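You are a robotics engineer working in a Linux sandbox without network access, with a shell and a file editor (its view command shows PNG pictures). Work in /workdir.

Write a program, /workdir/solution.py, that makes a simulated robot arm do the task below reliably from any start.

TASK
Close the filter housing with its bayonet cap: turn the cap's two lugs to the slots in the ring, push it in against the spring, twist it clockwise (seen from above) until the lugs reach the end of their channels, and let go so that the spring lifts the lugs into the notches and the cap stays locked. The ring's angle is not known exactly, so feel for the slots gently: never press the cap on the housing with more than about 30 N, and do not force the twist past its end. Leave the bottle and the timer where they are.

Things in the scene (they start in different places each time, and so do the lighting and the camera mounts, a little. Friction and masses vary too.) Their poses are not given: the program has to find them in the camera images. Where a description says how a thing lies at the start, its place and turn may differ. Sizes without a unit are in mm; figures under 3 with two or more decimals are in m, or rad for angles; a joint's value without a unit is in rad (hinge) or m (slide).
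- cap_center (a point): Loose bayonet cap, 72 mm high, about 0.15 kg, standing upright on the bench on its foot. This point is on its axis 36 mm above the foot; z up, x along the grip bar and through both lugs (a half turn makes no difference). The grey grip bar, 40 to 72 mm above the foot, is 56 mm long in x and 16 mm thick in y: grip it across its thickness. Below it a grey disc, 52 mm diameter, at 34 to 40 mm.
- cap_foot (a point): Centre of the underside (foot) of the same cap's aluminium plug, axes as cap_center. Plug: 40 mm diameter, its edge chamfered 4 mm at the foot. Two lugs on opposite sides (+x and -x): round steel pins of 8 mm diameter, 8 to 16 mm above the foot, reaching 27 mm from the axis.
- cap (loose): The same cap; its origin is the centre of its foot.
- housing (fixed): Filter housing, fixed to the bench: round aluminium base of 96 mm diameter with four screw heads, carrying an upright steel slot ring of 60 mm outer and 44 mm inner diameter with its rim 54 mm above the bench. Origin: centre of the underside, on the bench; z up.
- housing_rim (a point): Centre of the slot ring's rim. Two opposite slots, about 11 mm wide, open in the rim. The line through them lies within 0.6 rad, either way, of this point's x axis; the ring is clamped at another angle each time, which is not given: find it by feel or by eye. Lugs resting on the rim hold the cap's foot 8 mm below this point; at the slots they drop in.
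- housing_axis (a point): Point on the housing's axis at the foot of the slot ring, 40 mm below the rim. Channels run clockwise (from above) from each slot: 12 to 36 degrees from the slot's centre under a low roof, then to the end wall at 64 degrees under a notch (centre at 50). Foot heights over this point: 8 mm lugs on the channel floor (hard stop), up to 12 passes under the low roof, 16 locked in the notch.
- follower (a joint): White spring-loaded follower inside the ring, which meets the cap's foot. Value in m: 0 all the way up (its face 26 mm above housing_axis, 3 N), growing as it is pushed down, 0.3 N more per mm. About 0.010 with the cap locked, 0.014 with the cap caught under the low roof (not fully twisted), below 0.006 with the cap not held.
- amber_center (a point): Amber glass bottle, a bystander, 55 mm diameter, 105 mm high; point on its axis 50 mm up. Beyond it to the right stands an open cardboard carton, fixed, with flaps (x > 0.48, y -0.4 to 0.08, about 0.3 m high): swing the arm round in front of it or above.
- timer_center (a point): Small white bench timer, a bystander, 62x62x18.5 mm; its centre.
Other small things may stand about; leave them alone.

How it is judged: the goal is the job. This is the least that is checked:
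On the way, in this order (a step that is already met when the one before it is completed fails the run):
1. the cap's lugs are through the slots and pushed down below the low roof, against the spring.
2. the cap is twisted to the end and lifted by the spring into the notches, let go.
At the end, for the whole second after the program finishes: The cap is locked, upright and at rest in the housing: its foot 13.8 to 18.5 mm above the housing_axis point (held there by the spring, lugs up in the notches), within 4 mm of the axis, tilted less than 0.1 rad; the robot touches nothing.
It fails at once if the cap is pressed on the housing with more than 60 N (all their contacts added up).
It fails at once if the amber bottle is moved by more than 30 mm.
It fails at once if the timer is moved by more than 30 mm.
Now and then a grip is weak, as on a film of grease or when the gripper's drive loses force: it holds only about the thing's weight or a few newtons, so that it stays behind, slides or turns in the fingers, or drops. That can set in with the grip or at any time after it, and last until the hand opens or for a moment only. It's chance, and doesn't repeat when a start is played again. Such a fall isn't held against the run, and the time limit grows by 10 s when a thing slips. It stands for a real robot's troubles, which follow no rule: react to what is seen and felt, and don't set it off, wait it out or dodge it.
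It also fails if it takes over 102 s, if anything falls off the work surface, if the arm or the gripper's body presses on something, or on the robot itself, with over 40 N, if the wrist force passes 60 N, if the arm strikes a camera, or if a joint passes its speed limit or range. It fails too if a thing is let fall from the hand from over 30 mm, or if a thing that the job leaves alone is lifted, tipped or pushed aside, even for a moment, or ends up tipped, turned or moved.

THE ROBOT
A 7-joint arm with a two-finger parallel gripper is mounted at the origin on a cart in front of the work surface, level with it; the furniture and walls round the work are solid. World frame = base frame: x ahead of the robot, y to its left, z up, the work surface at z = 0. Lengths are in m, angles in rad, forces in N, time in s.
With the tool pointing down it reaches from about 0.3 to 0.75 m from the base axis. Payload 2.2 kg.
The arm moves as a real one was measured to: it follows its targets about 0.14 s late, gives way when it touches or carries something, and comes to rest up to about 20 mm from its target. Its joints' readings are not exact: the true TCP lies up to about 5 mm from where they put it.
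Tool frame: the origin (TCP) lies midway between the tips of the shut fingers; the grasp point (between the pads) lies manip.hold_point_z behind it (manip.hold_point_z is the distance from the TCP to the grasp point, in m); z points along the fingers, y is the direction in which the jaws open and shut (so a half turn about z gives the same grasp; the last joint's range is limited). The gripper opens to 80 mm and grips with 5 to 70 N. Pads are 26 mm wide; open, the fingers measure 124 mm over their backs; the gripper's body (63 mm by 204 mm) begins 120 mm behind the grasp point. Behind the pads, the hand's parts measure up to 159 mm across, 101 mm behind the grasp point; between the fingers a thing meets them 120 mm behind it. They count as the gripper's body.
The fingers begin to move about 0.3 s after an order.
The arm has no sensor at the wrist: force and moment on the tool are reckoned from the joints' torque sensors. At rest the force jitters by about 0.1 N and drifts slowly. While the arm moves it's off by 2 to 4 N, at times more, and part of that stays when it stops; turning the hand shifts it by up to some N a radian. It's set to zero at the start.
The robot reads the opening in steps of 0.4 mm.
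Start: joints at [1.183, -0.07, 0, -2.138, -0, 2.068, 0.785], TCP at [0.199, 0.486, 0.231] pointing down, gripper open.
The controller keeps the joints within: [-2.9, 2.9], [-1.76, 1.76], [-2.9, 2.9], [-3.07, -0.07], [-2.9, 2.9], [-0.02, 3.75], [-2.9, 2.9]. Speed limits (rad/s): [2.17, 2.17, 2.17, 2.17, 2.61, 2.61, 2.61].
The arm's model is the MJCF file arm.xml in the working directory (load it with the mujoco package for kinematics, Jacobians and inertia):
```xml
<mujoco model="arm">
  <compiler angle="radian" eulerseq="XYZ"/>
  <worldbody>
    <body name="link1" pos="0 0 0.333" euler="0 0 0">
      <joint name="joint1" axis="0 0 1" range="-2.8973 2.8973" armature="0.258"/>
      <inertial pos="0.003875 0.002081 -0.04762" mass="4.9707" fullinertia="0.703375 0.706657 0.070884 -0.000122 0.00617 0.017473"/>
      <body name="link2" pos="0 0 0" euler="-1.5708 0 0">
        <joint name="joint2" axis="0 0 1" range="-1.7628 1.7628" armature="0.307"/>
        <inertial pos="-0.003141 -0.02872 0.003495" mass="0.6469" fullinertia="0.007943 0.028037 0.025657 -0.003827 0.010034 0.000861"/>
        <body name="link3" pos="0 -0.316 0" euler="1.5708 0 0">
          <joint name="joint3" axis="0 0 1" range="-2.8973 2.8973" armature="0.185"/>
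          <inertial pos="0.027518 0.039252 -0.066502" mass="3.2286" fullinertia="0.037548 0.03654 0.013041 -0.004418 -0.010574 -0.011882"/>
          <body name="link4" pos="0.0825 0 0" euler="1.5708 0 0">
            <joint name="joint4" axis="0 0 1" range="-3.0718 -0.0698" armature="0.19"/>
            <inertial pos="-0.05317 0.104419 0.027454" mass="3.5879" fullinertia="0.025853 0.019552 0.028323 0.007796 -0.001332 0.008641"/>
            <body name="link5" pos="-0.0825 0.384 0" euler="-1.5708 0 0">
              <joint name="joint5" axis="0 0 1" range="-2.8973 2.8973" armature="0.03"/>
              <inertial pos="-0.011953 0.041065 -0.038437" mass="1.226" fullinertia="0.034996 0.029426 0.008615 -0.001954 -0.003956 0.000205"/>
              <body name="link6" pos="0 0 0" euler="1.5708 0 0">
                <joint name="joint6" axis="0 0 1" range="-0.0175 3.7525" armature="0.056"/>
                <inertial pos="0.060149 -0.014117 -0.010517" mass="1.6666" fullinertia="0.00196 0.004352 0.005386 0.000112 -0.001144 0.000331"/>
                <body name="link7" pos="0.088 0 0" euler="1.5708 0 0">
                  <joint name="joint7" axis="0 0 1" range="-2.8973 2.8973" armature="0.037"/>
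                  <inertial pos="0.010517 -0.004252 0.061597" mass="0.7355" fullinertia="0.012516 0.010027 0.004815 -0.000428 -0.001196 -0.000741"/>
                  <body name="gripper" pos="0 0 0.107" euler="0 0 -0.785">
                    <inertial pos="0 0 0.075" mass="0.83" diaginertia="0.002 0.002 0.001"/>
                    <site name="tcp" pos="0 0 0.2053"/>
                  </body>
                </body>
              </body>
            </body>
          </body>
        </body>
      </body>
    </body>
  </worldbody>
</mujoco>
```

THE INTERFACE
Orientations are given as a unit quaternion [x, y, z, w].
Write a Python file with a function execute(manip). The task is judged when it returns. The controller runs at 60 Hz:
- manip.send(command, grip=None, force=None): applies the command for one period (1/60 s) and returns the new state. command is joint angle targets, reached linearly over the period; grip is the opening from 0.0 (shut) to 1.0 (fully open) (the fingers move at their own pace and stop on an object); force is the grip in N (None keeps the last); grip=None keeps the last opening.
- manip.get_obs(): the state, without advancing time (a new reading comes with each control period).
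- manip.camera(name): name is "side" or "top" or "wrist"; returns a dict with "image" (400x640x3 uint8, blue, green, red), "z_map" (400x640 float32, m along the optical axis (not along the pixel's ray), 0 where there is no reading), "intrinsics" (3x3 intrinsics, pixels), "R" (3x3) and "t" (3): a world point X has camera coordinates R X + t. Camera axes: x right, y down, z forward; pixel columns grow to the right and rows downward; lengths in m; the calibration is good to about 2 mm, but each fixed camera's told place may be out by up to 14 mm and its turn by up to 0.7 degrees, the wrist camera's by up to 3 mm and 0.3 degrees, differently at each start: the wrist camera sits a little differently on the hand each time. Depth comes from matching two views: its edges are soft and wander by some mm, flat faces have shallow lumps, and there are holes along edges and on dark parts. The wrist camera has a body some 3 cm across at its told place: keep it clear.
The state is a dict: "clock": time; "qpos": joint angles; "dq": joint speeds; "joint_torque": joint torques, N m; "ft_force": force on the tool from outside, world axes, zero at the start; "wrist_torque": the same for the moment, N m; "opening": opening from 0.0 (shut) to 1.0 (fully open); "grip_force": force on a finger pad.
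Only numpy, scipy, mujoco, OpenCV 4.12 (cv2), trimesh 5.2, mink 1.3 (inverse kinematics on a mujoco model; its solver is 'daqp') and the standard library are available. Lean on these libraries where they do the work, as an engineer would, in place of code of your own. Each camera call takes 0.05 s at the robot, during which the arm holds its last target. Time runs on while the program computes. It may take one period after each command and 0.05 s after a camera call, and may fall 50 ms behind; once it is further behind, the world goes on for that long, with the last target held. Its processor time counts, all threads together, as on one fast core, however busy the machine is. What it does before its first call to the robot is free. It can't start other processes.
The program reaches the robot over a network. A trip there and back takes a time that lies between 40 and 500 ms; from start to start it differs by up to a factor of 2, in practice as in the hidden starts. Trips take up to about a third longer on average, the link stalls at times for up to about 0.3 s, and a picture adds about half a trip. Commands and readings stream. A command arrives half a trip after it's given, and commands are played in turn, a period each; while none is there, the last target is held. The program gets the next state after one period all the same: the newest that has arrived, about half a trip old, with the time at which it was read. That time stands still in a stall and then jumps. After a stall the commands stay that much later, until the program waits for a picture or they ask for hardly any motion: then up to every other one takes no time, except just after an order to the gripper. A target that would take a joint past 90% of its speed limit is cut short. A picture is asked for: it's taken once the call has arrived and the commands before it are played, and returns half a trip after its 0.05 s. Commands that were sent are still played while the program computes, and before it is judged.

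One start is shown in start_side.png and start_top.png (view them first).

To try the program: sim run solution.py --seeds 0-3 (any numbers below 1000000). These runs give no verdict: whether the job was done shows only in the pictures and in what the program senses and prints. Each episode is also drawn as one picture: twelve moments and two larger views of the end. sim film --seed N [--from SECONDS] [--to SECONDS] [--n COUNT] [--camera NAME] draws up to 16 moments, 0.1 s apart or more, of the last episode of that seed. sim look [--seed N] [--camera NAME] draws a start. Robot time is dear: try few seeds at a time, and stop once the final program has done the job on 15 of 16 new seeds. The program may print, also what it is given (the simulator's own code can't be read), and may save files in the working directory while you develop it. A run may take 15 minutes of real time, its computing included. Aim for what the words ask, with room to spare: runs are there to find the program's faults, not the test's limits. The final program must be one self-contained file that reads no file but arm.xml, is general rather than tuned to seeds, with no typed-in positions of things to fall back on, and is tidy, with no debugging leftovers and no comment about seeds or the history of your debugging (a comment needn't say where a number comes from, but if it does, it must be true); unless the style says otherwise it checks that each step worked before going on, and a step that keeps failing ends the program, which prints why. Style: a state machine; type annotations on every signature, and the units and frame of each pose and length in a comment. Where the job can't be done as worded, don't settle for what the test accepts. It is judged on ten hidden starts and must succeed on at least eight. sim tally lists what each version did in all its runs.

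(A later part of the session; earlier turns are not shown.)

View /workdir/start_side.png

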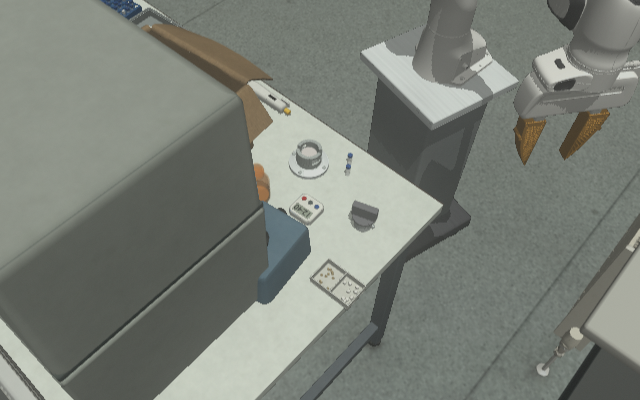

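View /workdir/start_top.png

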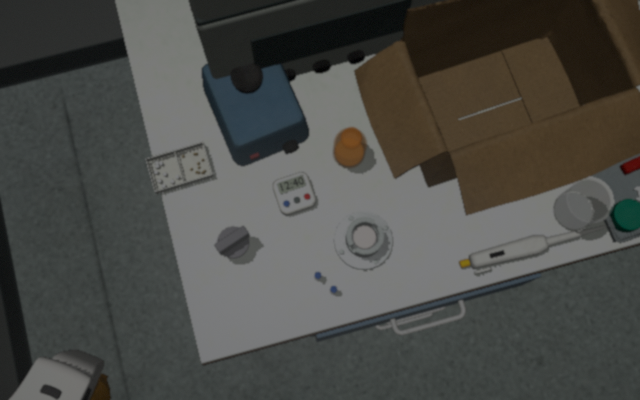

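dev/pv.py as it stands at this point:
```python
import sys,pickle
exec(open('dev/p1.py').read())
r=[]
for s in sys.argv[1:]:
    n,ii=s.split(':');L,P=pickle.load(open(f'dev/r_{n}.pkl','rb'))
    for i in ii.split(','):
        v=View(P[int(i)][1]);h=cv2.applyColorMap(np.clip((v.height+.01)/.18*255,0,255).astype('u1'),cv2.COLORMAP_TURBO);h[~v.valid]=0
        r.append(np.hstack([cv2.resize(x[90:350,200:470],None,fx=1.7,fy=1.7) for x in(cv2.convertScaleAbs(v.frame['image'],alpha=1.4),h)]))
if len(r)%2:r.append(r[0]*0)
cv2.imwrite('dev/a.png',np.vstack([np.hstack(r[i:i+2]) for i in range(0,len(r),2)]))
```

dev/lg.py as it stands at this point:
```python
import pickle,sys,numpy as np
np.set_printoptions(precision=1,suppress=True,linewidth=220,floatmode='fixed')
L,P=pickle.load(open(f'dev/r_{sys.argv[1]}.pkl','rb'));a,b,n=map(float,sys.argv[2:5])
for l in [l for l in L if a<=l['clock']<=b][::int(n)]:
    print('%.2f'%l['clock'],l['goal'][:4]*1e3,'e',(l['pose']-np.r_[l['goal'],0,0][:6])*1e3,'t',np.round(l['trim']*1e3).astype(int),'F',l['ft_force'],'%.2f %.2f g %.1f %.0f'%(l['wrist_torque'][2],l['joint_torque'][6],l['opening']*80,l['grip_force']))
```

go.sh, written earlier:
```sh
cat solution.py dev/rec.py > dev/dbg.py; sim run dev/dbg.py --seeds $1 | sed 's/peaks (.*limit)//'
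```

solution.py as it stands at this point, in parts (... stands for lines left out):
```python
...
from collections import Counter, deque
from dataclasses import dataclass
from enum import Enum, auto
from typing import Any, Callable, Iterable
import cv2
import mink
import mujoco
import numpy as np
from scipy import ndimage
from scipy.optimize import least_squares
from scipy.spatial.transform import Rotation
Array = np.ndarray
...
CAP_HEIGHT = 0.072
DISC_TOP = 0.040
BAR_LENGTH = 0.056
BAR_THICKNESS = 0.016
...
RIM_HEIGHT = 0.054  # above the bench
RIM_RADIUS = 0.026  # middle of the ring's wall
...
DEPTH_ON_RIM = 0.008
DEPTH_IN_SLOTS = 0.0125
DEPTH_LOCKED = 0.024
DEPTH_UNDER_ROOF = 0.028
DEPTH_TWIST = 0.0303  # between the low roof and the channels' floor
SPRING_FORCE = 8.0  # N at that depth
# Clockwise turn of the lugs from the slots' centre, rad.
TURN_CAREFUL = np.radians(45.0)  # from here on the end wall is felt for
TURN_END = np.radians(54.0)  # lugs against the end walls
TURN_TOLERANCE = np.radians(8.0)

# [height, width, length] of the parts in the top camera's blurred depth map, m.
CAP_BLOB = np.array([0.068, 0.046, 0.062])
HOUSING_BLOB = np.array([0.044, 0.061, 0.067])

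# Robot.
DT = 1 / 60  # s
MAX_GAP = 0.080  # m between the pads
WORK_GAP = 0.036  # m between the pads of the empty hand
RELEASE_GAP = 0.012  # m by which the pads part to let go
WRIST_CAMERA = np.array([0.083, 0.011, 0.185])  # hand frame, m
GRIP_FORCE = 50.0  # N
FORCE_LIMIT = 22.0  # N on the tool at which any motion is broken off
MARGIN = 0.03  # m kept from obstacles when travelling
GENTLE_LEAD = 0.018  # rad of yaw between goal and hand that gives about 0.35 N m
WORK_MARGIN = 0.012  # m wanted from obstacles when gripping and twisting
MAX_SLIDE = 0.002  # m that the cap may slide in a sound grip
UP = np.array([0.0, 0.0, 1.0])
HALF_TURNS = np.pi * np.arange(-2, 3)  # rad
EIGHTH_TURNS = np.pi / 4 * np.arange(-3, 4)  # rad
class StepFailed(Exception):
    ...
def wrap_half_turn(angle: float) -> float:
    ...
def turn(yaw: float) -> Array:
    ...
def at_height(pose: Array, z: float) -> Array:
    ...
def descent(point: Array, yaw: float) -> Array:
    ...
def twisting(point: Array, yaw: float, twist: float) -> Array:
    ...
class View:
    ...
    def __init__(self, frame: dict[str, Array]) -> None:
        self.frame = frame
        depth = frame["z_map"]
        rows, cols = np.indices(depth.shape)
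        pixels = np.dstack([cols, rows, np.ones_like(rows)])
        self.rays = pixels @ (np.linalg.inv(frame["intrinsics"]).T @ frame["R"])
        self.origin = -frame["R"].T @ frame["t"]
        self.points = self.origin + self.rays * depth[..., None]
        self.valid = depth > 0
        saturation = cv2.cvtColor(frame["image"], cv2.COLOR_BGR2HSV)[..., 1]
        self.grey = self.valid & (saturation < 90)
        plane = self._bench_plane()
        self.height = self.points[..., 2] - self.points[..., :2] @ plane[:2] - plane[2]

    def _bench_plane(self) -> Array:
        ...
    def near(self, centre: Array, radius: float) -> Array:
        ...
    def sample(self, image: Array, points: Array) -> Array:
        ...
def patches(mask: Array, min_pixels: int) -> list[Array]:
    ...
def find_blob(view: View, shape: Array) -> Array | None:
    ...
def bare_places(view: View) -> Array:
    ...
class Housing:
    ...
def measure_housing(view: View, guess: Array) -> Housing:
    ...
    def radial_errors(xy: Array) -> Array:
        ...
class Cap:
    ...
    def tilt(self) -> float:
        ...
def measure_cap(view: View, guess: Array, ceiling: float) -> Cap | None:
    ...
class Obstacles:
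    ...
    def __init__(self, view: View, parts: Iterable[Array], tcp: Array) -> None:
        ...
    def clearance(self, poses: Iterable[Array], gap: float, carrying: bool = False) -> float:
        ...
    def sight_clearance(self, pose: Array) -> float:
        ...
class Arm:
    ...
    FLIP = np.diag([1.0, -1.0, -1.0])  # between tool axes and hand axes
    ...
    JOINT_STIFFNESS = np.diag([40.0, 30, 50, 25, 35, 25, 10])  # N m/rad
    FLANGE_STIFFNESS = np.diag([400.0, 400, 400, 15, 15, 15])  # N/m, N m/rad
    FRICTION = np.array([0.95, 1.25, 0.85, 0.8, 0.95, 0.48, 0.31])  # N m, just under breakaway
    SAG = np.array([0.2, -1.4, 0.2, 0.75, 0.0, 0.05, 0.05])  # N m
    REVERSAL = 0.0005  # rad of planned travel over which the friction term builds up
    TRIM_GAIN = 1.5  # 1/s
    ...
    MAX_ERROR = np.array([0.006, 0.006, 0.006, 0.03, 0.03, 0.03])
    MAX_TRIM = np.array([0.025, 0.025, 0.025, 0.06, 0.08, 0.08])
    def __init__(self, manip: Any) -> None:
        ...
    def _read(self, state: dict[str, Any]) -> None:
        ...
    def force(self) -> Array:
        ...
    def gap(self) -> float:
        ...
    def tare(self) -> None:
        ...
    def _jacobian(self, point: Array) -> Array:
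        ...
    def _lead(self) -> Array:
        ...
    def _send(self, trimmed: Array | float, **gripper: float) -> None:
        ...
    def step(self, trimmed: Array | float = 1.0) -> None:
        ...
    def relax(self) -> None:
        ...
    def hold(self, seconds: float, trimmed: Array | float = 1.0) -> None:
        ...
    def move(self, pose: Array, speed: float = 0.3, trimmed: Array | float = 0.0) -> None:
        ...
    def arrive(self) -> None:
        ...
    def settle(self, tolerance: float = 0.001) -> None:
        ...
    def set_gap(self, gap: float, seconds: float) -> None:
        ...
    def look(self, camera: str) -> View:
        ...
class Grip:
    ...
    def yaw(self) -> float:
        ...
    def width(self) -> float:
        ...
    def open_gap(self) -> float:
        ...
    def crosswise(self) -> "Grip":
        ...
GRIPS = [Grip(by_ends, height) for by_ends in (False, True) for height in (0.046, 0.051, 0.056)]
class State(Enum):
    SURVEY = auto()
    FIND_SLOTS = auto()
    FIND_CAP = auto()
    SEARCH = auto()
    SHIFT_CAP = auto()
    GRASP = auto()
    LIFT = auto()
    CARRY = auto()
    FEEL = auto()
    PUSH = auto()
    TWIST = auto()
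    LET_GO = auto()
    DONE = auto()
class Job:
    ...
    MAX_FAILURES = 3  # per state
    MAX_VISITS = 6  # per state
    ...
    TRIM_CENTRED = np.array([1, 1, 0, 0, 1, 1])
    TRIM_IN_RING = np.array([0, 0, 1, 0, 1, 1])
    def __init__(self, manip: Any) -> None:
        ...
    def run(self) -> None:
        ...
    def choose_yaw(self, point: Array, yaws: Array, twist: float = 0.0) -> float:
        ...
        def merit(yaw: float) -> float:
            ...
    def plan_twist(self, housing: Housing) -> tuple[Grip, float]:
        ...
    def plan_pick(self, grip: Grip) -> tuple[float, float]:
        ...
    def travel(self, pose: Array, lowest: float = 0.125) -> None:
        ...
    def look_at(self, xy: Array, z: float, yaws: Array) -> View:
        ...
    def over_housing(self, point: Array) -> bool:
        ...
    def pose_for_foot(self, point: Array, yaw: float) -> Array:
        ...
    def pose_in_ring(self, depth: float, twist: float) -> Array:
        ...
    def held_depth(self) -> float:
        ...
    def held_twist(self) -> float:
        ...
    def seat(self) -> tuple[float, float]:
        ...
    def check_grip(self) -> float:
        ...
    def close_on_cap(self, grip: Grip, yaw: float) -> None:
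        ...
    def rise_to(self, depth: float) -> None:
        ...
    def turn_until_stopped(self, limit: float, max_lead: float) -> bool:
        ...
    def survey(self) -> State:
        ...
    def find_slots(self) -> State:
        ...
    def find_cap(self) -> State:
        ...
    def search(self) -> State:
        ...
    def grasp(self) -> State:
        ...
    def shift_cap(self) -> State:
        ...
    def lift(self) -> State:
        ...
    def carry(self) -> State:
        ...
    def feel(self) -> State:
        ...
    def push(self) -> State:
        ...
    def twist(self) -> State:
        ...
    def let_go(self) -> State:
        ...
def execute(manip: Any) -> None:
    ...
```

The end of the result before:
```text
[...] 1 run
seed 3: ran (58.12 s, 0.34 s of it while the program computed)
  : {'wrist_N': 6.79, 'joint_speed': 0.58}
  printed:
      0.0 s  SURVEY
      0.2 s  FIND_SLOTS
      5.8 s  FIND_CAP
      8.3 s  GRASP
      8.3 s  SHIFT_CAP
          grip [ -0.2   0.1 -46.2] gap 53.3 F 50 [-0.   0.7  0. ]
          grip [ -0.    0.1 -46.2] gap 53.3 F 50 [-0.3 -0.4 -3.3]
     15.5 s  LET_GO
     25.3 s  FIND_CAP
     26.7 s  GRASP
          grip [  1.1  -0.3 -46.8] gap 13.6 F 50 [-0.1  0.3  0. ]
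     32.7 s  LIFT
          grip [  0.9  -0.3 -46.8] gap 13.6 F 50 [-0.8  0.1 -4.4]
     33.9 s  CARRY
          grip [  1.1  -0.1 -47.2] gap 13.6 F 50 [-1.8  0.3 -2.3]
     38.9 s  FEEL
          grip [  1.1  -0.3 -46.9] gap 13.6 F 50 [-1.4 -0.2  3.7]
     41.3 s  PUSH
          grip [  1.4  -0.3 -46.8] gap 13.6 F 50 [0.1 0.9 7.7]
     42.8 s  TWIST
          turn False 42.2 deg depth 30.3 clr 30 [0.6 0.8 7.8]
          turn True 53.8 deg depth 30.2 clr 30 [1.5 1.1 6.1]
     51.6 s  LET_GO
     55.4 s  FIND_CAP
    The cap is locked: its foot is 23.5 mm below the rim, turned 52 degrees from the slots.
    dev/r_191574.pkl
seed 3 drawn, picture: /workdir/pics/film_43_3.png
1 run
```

```bash
cd /workdir; python dev/pv.py 214868:5,6,-2,-1 191574:5,6; python - <<'E'
import pickle
from solution import *
L,P=pickle.load(open(f'dev/r_214868.pkl','rb'));v=View(P[0][1]);h=find_blob(v,HOUSING_BLOB);c=find_blob(v,CAP_BLOB);O=Obstacles(v,[h,c],P[0][2])
H=measure_housing(View(P[1][1]),h);O.points[:,:2]+=H.rim[:2]-h
for g in GRIPS:print(g,[round(1e3*O.clearance(twisting(H.rim+(g.height-DEPTH_TWIST)*UP,H.slot_yaw+g.yaw+k,TURN_END),g.width+.012)) for k in(0,np.pi)])
w=View(P[-1][1]);print(P[-1][2]);r=w.grey&w.near(P[-1][2],.055)&(w.height>.06)&(w.height<P[-1][2][2]+.05);print(np.histogram(w.height[r],12))
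E
```

View /workdir/dev/a.png

```text
Grip(by_ends=False, height=0.046) [-12, -12]
Grip(by_ends=False, height=0.051) [-12, -12]
Grip(by_ends=False, height=0.056) [-12, -12]
Grip(by_ends=True, height=0.046) [-11, -11]
Grip(by_ends=True, height=0.051) [-10, -10]
Grip(by_ends=True, height=0.056) [-6, -6]
[0.52141311 0.06399212 0.12175676 0.78622894 0.00088235 0.00081016]
(array([  70,   77,   88,  146, 2208,  703,  735,  973, 3064,  220, 1094,
        133]), array([0.06001222, 0.0692835 , 0.07855479, 0.08782608, 0.09709736,
       0.10636865, 0.11563993, 0.12491122, 0.1341825 , 0.14345379,
       0.15272507, 0.16199636, 0.17126764]))
```

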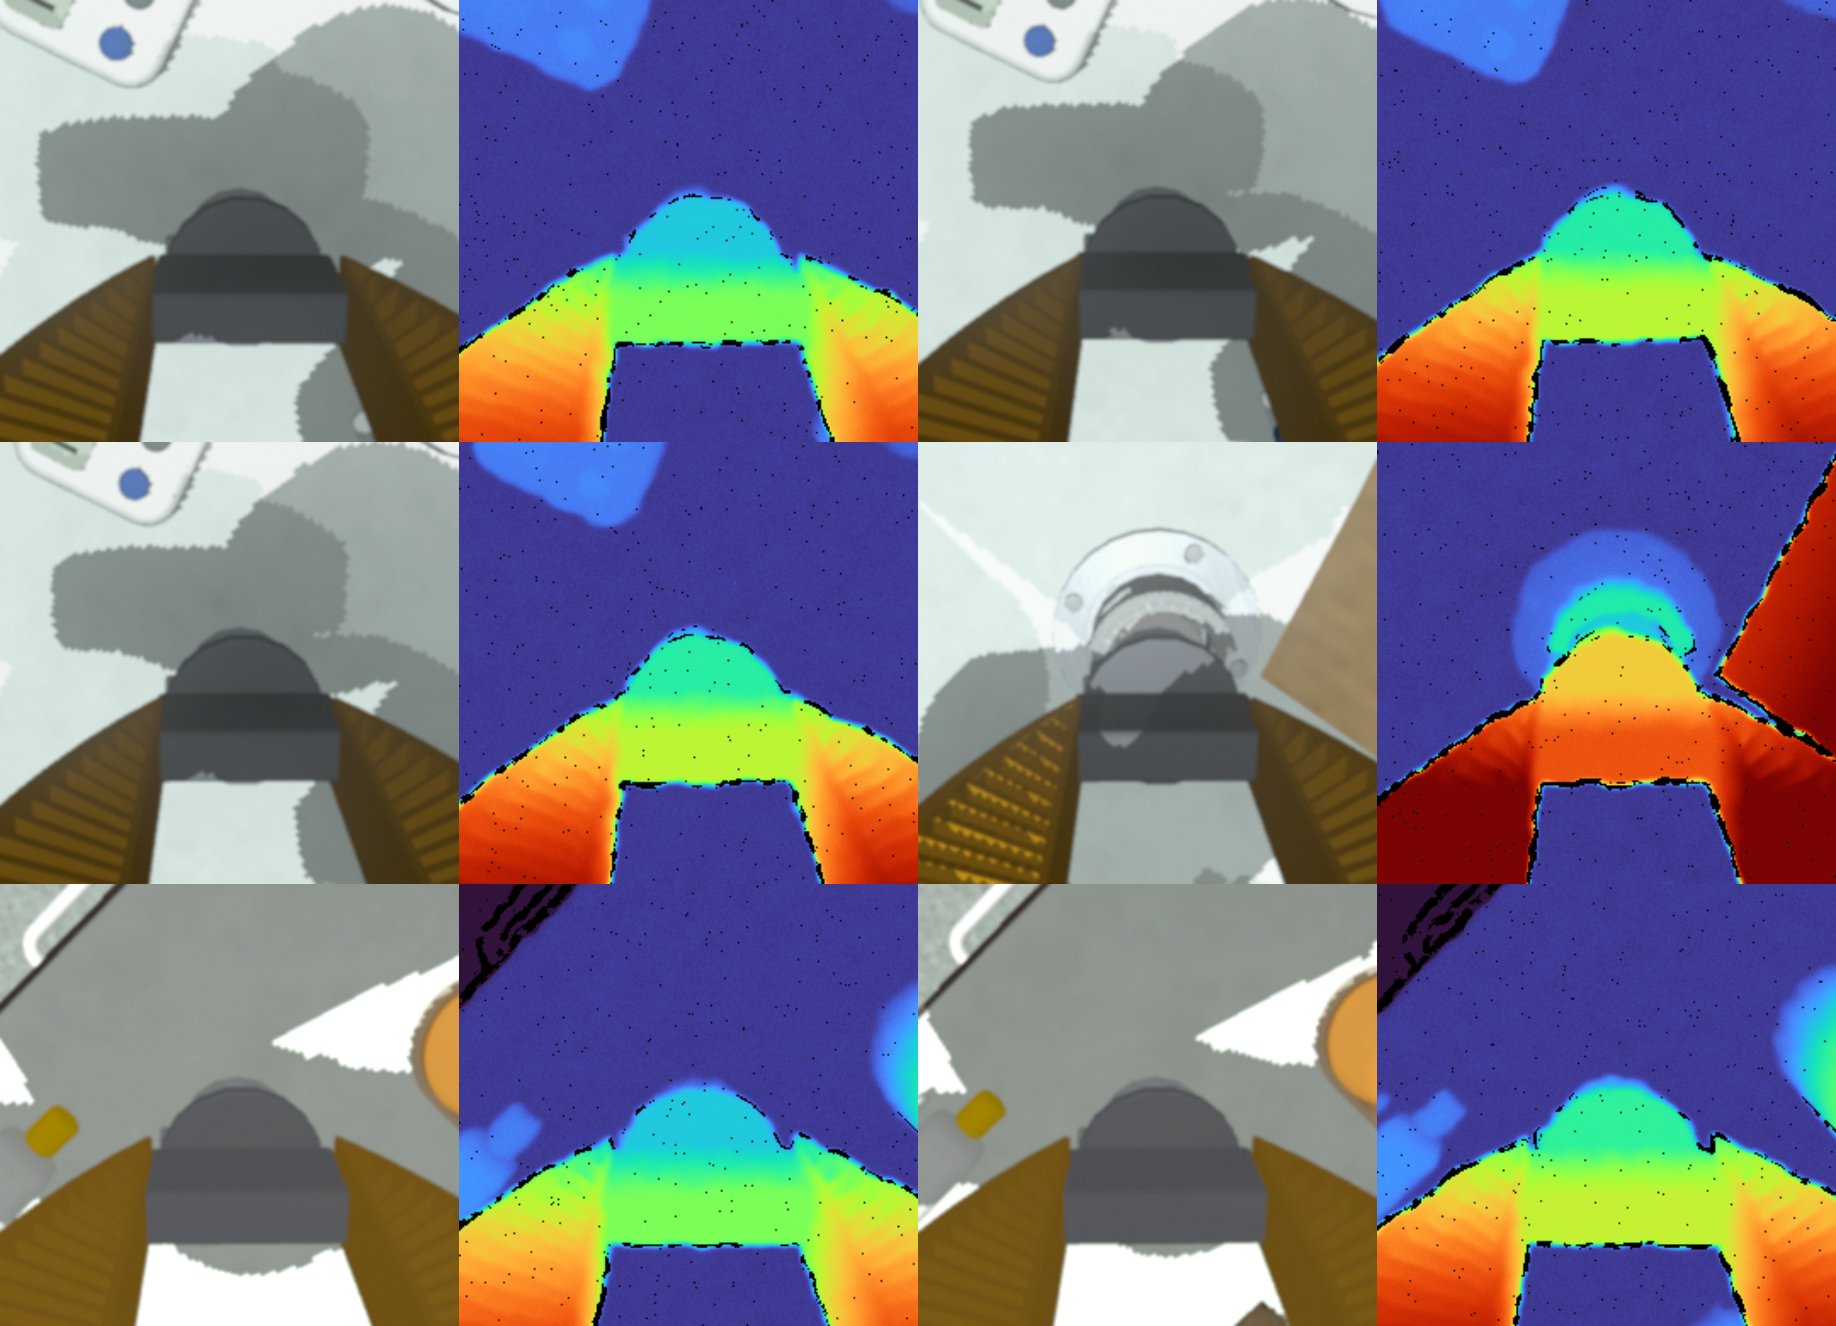

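```bash
cd /workdir; python dev/lg.py 214868 13.3 15.3 6 | awk '{print $1,$(NF-1),$NF}' | tr '\n' ';'; python - <<'E'
import pickle,glob
from solution import *
for f in sorted(glob.glob('dev/r_*.pkl')):
    L,P=pickle.load(open(f,'rb'));v=View(P[0][1]);S=cv2.cvtColor(v.frame['image'],cv2.COLOR_BGR2HSV)[...,1];o=[]
    for sh in(CAP_BLOB,HOUSING_BLOB):
        c=find_blob(v,sh);k=v.valid&v.near(c,.045)&(v.height>.027)&(v.height<.09);xy=v.points[k][:,:2]
        o+=[np.percentile(S[k],98),(np.r_[np.percentile(v.height[k],90),4*np.sqrt(np.linalg.eigvalsh(np.cov(xy.T)))]*1e3).round()]
    w=View(P[3][1]);S=cv2.cvtColor(w.frame['image'],cv2.COLOR_BGR2HSV)[...,1];k=w.valid&w.near(find_blob(v,CAP_BLOB),.045)&(abs(w.height-.072)<.002)
    print(f,*o,np.percentile(S[k],[50,99]))
E
```

```text
13.30 75.8 0;13.40 75.8 0;13.48 75.8 0;13.61 71.2 0;13.70 63.0 0;13.80 53.3 34;13.89 52.9 50;14.00 53.3 13;14.10 54.0 8;14.18 54.0 8;14.62 54.0 8;14.72 54.0 8;14.81 54.0 8;14.92 54.0 8;15.03 50.1 50;15.11 49.4 50;15.22 49.4 50;dev/r_159593.pkl 21.0 [70. 44. 61.] 16.0 [46. 57. 70.] [ 9. 15.]
dev/r_163587.pkl 24.0 [68. 48. 63.] 13.0 [45. 58. 68.] [29. 33.]
dev/r_167307.pkl 22.139999999999986 [66. 47. 49.] 22.0 [44. 62. 69.] [15. 19.]
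dev/r_172167.pkl 15.0 [69. 37. 62.] 14.0 [46. 62. 68.] [13. 17.]
dev/r_180301.pkl 13.5 [67. 45. 57.] 24.0 [45. 57. 71.] [ 7. 12.]
dev/r_180396.pkl 25.0 [68. 45. 61.] 18.0 [44. 59. 66.] [15. 21.]
dev/r_183098.pkl 17.0 [65. 45. 51.] 16.0 [42. 65. 67.] [11. 14.]
dev/r_187034.pkl 9.0 [67. 42. 58.] 12.0 [43. 57. 71.] [5. 8.]
dev/r_190814.pkl 21.0 [72. 44. 54.] 10.0 [46. 65. 70.] [23. 30.]
dev/r_190970.pkl 15.0 [68. 42. 63.] 23.0 [46. 65. 69.] [ 8. 12.]
dev/r_191574.pkl 23.0 [68. 49. 56.] 15.0 [44. 63. 66.] [13. 18.]
dev/r_193168.pkl 16.0 [67. 41. 53.] 10.0 [45. 59. 66.] [14. 20.]
dev/r_203550.pkl 12.0 [64. 47. 53.] 16.0 [44. 58. 75.] [ 9. 14.]
dev/r_206197.pkl 9.0 [70. 45. 53.] 7.0 [48. 61. 66.] [4. 9.]
dev/r_214868.pkl 18.0 [71. 46. 58.] 10.0 [44. 64. 67.] [21. 25.]
dev/r_218136.pkl 8.0 [67. 46. 53.] 10.0 [43. 61. 71.] [10. 17.]
dev/r_218757.pkl 17.0 [69. 46. 57.] 15.0 [46. 58. 63.] [13. 17.]
dev/r_219621.pkl 9.0 [66. 36. 56.] 9.0 [45. 56. 64.] [ 7. 11.]
dev/r_222999.pkl 15.879999999999995 [68. 52. 60.] 8.0 [44. 63. 66.] [18. 24.]
dev/r_241424.pkl 31.0 [69. 41. 53.] 20.339999999999918 [43. 64. 68.] [30. 35.]
dev/r_245133.pkl 7.0 [68. 42. 57.] 14.0 [45. 59. 68.] [5. 9.]
dev/r_248389.pkl 17.0 [71. 46. 55.] 18.0 [45. 59. 69.] [15. 18.]
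dev/r_266149.pkl 19.0 [70. 43. 59.] 14.0 [46. 61. 71.] [20. 27.]
```

```bash
cd /workdir; sed -i 's/saturation < 90/saturation < 60/; s/\[0.068, 0.046, 0.062\]/[0.068, 0.045, 0.057]/' solution.py; sh dev/go.sh 103
cat > dev/f1.py <<'E'
_fs=Job.find_slots
def _f(s):
    r=_fs(s);s.slot_yaw-=0.25;return r
Job.find_slots=_f
E
cat > dev/f2.py <<'E'
_c0=Job.carry;_n=[0]
def _f(s):
    _n[0]+=1
    if _n[0]==1:
        s.arm.move(s.arm.goal+[.0,-.015,0,.3]);s.arm.set_gap(.03,.7);s.arm.move(at_height(s.arm.goal,.125));s.arm.set_gap(0,0)
    return _c0(s)
Job.carry=_f
E
for f in 1 2; do cat solution.py dev/rec.py dev/f$f.py > dev/dbg.py; sim run dev/dbg.py --seeds $f | grep -v "grip \["; done
```

```text
seed 103: stopped at 112.01 s: out of time (112.01 s, 0.32 s of it while the program computed)
  : {'wrist_N': 23.92, 'joint_speed': 0.67}
  printed:
      0.0 s  SURVEY
      0.2 s  FIND_SLOTS
      6.6 s  FIND_CAP
      8.3 s  GRASP
          grip [ -0.2  -0.7 -55.7] gap 52.9 F 50 [-0.9 -0.2  0.3]
     14.6 s  LIFT
          grip [ -0.3  -0.4 -55.8] gap 52.9 F 50 [-1.3 -0.9 -3.9]
     15.8 s  CARRY
          grip [ -0.4  -1.1 -55.7] gap 52.9 F 59 [-8.9 -4.9 12.1]
    CARRY failed: the hand is held back from its goal.
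     27.7 s  LET_GO
    LET_GO failed: the hand met 22 N.
     28.6 s  LET_GO
     37.3 s  FIND_CAP
     39.0 s  GRASP
          grip [  0.   -1.  -56.1] gap 52.9 F 50 [-0.5  0.2  0.4]
     46.4 s  LIFT
          grip [ -0.   -0.8 -56.1] gap 52.9 F 50 [ 1.4 -0.3 -2.1]
     47.6 s  CARRY
          grip [ -0.1  -1.  -56.2] gap 52.9 F 55 [-2.6 -1.3  6.3]
    CARRY failed: the hand met 22 N.
     59.5 s  LET_GO
     68.5 s  FIND_CAP
     70.4 s  GRASP
          grip [  1.   -1.  -55.8] gap 52.9 F 50 [1.8 0.8 0.5]
     76.7 s  LIFT
          grip [  1.   -1.1 -60.3] gap 48.3 F 50 [ 0.3  1.6 -2.2]
    LIFT failed: the cap slid in the fingers.
     77.9 s  LET_GO
     81.4 s  FIND_CAP
     83.1 s  GRASP
          grip [  0.4  -1.4 -55.3] gap 50.1 F 50 [-0.7 -0.  -0. ]
     88.2 s  LIFT
          grip [  0.5  -1.2 -55.4] gap 50.1 F 50 [-0.2 -0.4 -2.7]
     89.4 s  CARRY
          grip [  0.4  -1.1 -55.4] gap 50.1 F 54 [-2.5  1.2  4.7]
     98.7 s  FEEL
          grip [  0.2  -1.1 -55.3] gap 50.1 F 57 [-4.6 -1.1  8.5]
    101.1 s  PUSH
          grip [  0.2  -1.1 -55.1] gap 50.1 F 59 [-5.7 -1.  17.9]
    104.1 s  TWIST
          turn True 8.8 deg depth 30.7 clr -6 [-1.7  2.9 16.7]
    TWIST failed: the twist jams at 9 degrees.
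    107.0 s  LET_GO
    110.8 s  FIND_CAP
    dev/r_214868.pkl
seed 103 drawn, picture: /workdir/pics/film_44_103.png
1 run
seed 1: ran (61.03 s, 0.15 s of it while the program computed)
  peaks (forces smoothed over 0.04 s; joint_speed as a share of its limit): {'wrist_N': 25.85, 'joint_speed': 0.54}
  printed:
      0.0 s  SURVEY
      0.3 s  FIND_SLOTS
      6.3 s  FIND_CAP
      8.6 s  GRASP
     14.3 s  LIFT
     15.7 s  CARRY
     21.0 s  FEEL
    FEEL failed: the lugs do not find the slots.
     33.4 s  LET_GO
     37.2 s  FIND_CAP
     38.5 s  GRASP
    GRASP failed: the hand is held back from its goal.
     44.4 s  LET_GO
     46.0 s  FIND_CAP
     47.5 s  GRASP
    GRASP failed: the hand is held back from its goal.
     53.0 s  LET_GO
     54.6 s  FIND_CAP
     56.2 s  GRASP
    Giving up: GRASP keeps failing: the hand met 22 N.
    dev/r_223554.pkl
seed 1 drawn, picture: /workdir/pics/film_45_1.png
1 run
seed 2: ran (63.66 s, 0.24 s of it while the program computed)
  peaks (forces smoothed over 0.04 s; joint_speed as a share of its limit): {'wrist_N': 6.7, 'joint_speed': 0.54}
  printed:
      0.0 s  SURVEY
      0.3 s  FIND_SLOTS
      6.2 s  FIND_CAP
      8.4 s  GRASP
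     14.4 s  LIFT
     15.7 s  CARRY
    CARRY failed: the cap is not in the fingers.
     20.5 s  LET_GO
     22.1 s  FIND_CAP
    FIND_CAP failed: no upright cap is where it was expected.
     23.4 s  SEARCH
     26.9 s  FIND_CAP
     29.4 s  GRASP
     35.0 s  LIFT
     36.3 s  CARRY
     41.6 s  FEEL
     44.0 s  PUSH
     45.6 s  TWIST
          turn False 42.3 deg depth 30.3 clr 30 [-0.2 -0.5  7.5]
          turn True 55.0 deg depth 29.8 clr 30 [-1.9  1.4  8.2]
     56.9 s  LET_GO
     60.7 s  FIND_CAP
    The cap is locked: its foot is 23.5 mm below the rim, turned 54 degrees from the slots.
    dev/r_225066.pkl
seed 2 drawn, picture: /workdir/pics/film_46_2.png
1 run
```

```bash
cd /workdir; python dev/lg.py 223554 23 38 36;python dev/lg.py 223554 41 45 36; python dev/pv.py 223554:8,9,10,-1; python - <<'E'
import pickle
import solution
from solution import *
for n in('214868','218757','241424','180396','167307','203550'):
  L,P=pickle.load(open(f'dev/r_{n}.pkl','rb'));v=View(P[0][1]);h=find_blob(v,HOUSING_BLOB);c=find_blob(v,CAP_BLOB);O=Obstacles(v,[h,c],P[0][2])
  H=measure_housing(View(P[1][1]),h);O.points[:,:2]+=H.rim[:2]-h;o=[]
  for lean in(0,.15,.3,.4,.5):
    solution.turn=lambda y:Rotation.from_euler('ZY',[y,-lean]).as_matrix()
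    o.append((lean,[max(round(1e3*O.clearance(twisting(H.rim+(g-DEPTH_TWIST)*UP,H.slot_yaw+k,TURN_END),.026)) for k in(0,np.pi)) for g in(.046,.051,.056)]))
  print(n,o)
E
```

View /workdir/dev/a.png

```text
23.01 [ 486.5  150.4   83.0 -467.2] e [ 1.1 -0.2  9.2 -2.3 -2.4  2.2] t [ 1  1  3 -3 -3  3] F [-4.9  0.7  7.7] -0.11 -0.14 g 13.6 50
23.88 [ 486.6  149.8   82.5 -504.5] e [ 1.1  0.1  9.6 24.5 -2.4  2.3] t [ 1  1  3 -3 -3  3] F [-5.2  0.1  8.1] -0.11 0.29 g 13.6 50
24.48 [ 486.5  149.9   82.5 -552.5] e [ 1.2 -0.1  9.6 26.6 -2.3  2.4] t [ 1  1  3 -3 -3  3] F [-6.1  0.3  7.8] -0.13 0.24 g 13.6 50
25.07 [ 486.6  149.9   82.5 -533.8] e [  1.1  -0.0   9.6 -22.6  -2.3   2.4] t [ 1  1  3 -3 -3  3] F [-5.1  0.3  8.0] -0.13 -0.53 g 13.6 50
25.67 [ 486.6  149.8   82.5 -485.8] e [  1.5   0.5   9.7 -32.1  -3.6   3.8] t [ 1  1  3 -3 -3  3] F [-4.4  2.7  5.5] -0.12 -0.49 g 13.6 50
26.26 [ 486.7  149.7   82.5 -437.8] e [  2.1   0.7   9.7 -33.4  -5.3   5.1] t [ 1  1  3 -3 -3  3] F [-4.5  2.1  5.2] -0.18 -0.68 g 13.6 50
26.80 [ 486.8  149.7   82.5 -389.8] e [  2.2   0.8   9.7 -38.5  -6.0   5.2] t [ 1  1  3 -3 -3  3] F [-4.0  0.3  5.8] -0.25 -0.67 g 13.6 50
27.47 [ 486.9  149.6   82.5 -341.8] e [  2.2   0.9   9.7 -40.9  -6.4   5.1] t [ 1  1  3 -3 -3  3] F [-4.1  0.7  4.3] -0.22 -0.56 g 13.6 50
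28.07 [ 487.0  149.6   82.5 -293.8] e [  2.3   0.9   9.5 -40.2  -6.5   4.7] t [ 1  1  3 -3 -3  3] F [-3.7  1.0  5.6] -0.12 -0.45 g 13.6 50
28.68 [ 487.0  149.6   82.5 -288.5] e [ 1.9 -1.0  7.0  7.8 -2.6  1.6] t [ 1  1  3 -3 -3  3] F [-3.4  0.9  3.4] 0.07 -0.38 g 13.6 50
29.27 [ 486.9  149.6   82.5 -336.5] e [ 2.0 -1.1  6.9 43.8 -2.5  1.6] t [ 1  1  3 -3 -3  3] F [-3.0  1.9  3.9] 0.36 0.74 g 13.6 50
29.87 [ 486.8  149.7   82.5 -384.5] e [ 2.3 -1.1  7.2 54.5 -3.0  2.1] t [ 1  1  3 -3 -3  3] F [-5.0 -0.6  8.8] 0.41 0.86 g 13.6 50
30.43 [ 486.7  149.7   82.5 -432.5] e [ 3.3 -1.1  9.1 43.5 -6.3  3.9] t [ 1  1  3 -3 -3  3] F [-5.8  0.3  9.0] 0.13 0.60 g 13.6 50
31.07 [ 486.7  149.8   82.5 -480.5] e [ 3.5 -1.1  9.4 36.5 -6.7  4.5] t [ 1  1  3 -3 -3  3] F [-4.8 -0.2  7.4] -0.02 0.32 g 13.6 50
31.66 [ 486.6  149.9   82.5 -528.5] e [ 3.6 -1.2  9.5 36.2 -6.5  4.9] t [ 1  1  3 -3 -3  3] F [-6.2 -0.5  7.2] -0.15 0.21 g 13.6 50
32.25 [ 486.5  149.9   82.5 -576.5] e [ 3.5 -1.3  9.5 36.3 -6.2  5.2] t [ 1  1  3 -3 -3  3] F [-5.3 -0.4  6.2] -0.16 0.25 g 13.6 50
32.84 [ 486.4  150.0   82.5 -624.5] e [ 3.3 -1.5  9.5 36.8 -5.9  5.3] t [ 1  1  3 -3 -3  3] F [-6.0  0.0  6.7] -0.19 0.30 g 13.6 50
33.47 [ 486.4  150.1   83.3 -665.8] e [ 3.1 -1.5  8.8 28.0 -5.6  5.5] t [ 1  1  3 -3 -3  3] F [-6.0 -0.1  6.6] -0.22 0.19 g 13.6 50
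34.08 [ 486.4  150.1   90.3 -665.8] e [ 2.7 -1.3  1.9  0.4 -4.9  4.8] t [ 1  1  3 -3 -3  3] F [-3.9  0.4  3.3] -0.22 0.15 g 13.6 50
34.63 [ 486.4  150.1   92.1 -665.8] e [ 1.2 -0.1  0.2  1.0 -2.1  0.8] t [ 1  1  3 -3 -3  3] F [-3.6  1.1  2.7] -0.23 0.20 g 13.6 50
36.12 [ 487.5  150.0   92.3 -664.8] e [ 0.0 -0.0  0.5 -0.1 -1.5 -0.0] t [ 1  1  3 -3 -4  4] F [-5.3  1.5  0.4] -0.30 -0.25 g 20.0 0
36.73 [ 487.5  150.0  104.5 -664.8] e [  0.1   0.0 -11.5  -0.1  -1.7   0.3] t [ 1  1  3 -3 -4  4] F [-5.7  1.3  0.3] -0.32 -0.24 g 25.8 0
37.34 [ 484.3  152.9  138.9 -664.8] e [ 5.8 -2.2 -3.1 -0.2 -3.4  2.5] t [ 1  1  3 -3 -4  4] F [-3.8  2.0 -1.2] -0.16 -0.19 g 25.8 0
37.93 [ 472.3  163.8  145.0 -664.8] e [ 2.3  2.8  2.3  1.8 -2.7  1.8] t [ 1  1  3 -3 -4  4] F [-3.7  2.8 -0.1] -0.13 0.30 g 35.8 0
41.01 [ 514.4  180.5  100.1 -614.4] e [ 0.9 -0.2 20.4 -9.5 -3.5  2.6] t [ 1  0  3 -3 -1  2] F [-4.2  2.3  1.1] -0.16 -0.64 g 36.1 0
41.60 [ 514.3  181.2   74.5 -606.5] e [ 0.8 -1.2 13.1 -7.9 -0.9 -1.0] t [ 1  0  3 -3  1  1] F [-4.3  1.2  1.5] -0.22 -0.64 g 36.1 1
42.21 [ 514.3  181.2   74.1 -606.4] e [ 2.2  0.7 12.0 -4.3 -3.9  3.9] t [-1  0  1 -2  3 -1] F [-5.8  0.9  6.9] -0.27 -0.56 g 36.1 3
42.80 [ 514.3  181.2   74.1 -606.4] e [ 1.9  0.8 11.6 -1.3 -3.4  4.2] t [-2 -1 -5  1  6 -4] F [-5.9  0.7  8.6] -0.31 -0.65 g 36.1 4
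43.40 [ 514.3  181.2   74.1 -606.4] e [ 1.9  0.8 11.3  0.3 -4.0  5.3] t [ -4  -1 -10   1   9  -8] F [-6.4  1.3 11.1] -0.29 -0.65 g 36.1 5
44.01 [ 514.3  181.2   74.1 -606.4] e [ 1.8  0.8 11.0  0.4 -4.2  5.6] t [ -6  -2 -15   1  13 -13] F [-5.8  1.0 13.7] -0.29 -0.62 g 36.1 6
44.62 [ 514.3  181.2   74.1 -606.4] e [ 1.9  0.4 10.7 -0.2 -4.0  5.6] t [ -7  -3 -19   0  15 -17] F [-6.0  1.3 16.0] -0.26 -0.64 g 36.1 7
214868 [(0, [-11, -11, -11]), (0.15, [-12, -12, -12]), (0.3, [-6, -6, -6]), (0.4, [-5, -3, -3]), (0.5, [1, -1, 2])]
218757 [(0, [-4, -1, 4]), (0.15, [10, 11, 13]), (0.3, [15, 15, 15]), (0.4, [15, 15, 15]), (0.5, [16, 16, 16])]
241424 [(0, [-1, 4, 8]), (0.15, [-3, -1, 3]), (0.3, [-6, -2, 0]), (0.4, [-7, -4, 0]), (0.5, [-7, -4, 0])]
180396 [(0, [2, 2, 2]), (0.15, [12, 12, 11]), (0.3, [21, 20, 18]), (0.4, [24, 24, 22]), (0.5, [27, 27, 25])]
167307 [(0, [-7, -4, 1]), (0.15, [-6, -5, 0]), (0.3, [-5, -3, 2]), (0.4, [-1, 4, 5]), (0.5, [6, 10, 10])]
203550 [(0, [7, 11, 13]), (0.15, [18, 22, 22]), (0.3, [28, 27, 26]), (0.4, [30, 30, 30]), (0.5, [30, 30, 30])]
```

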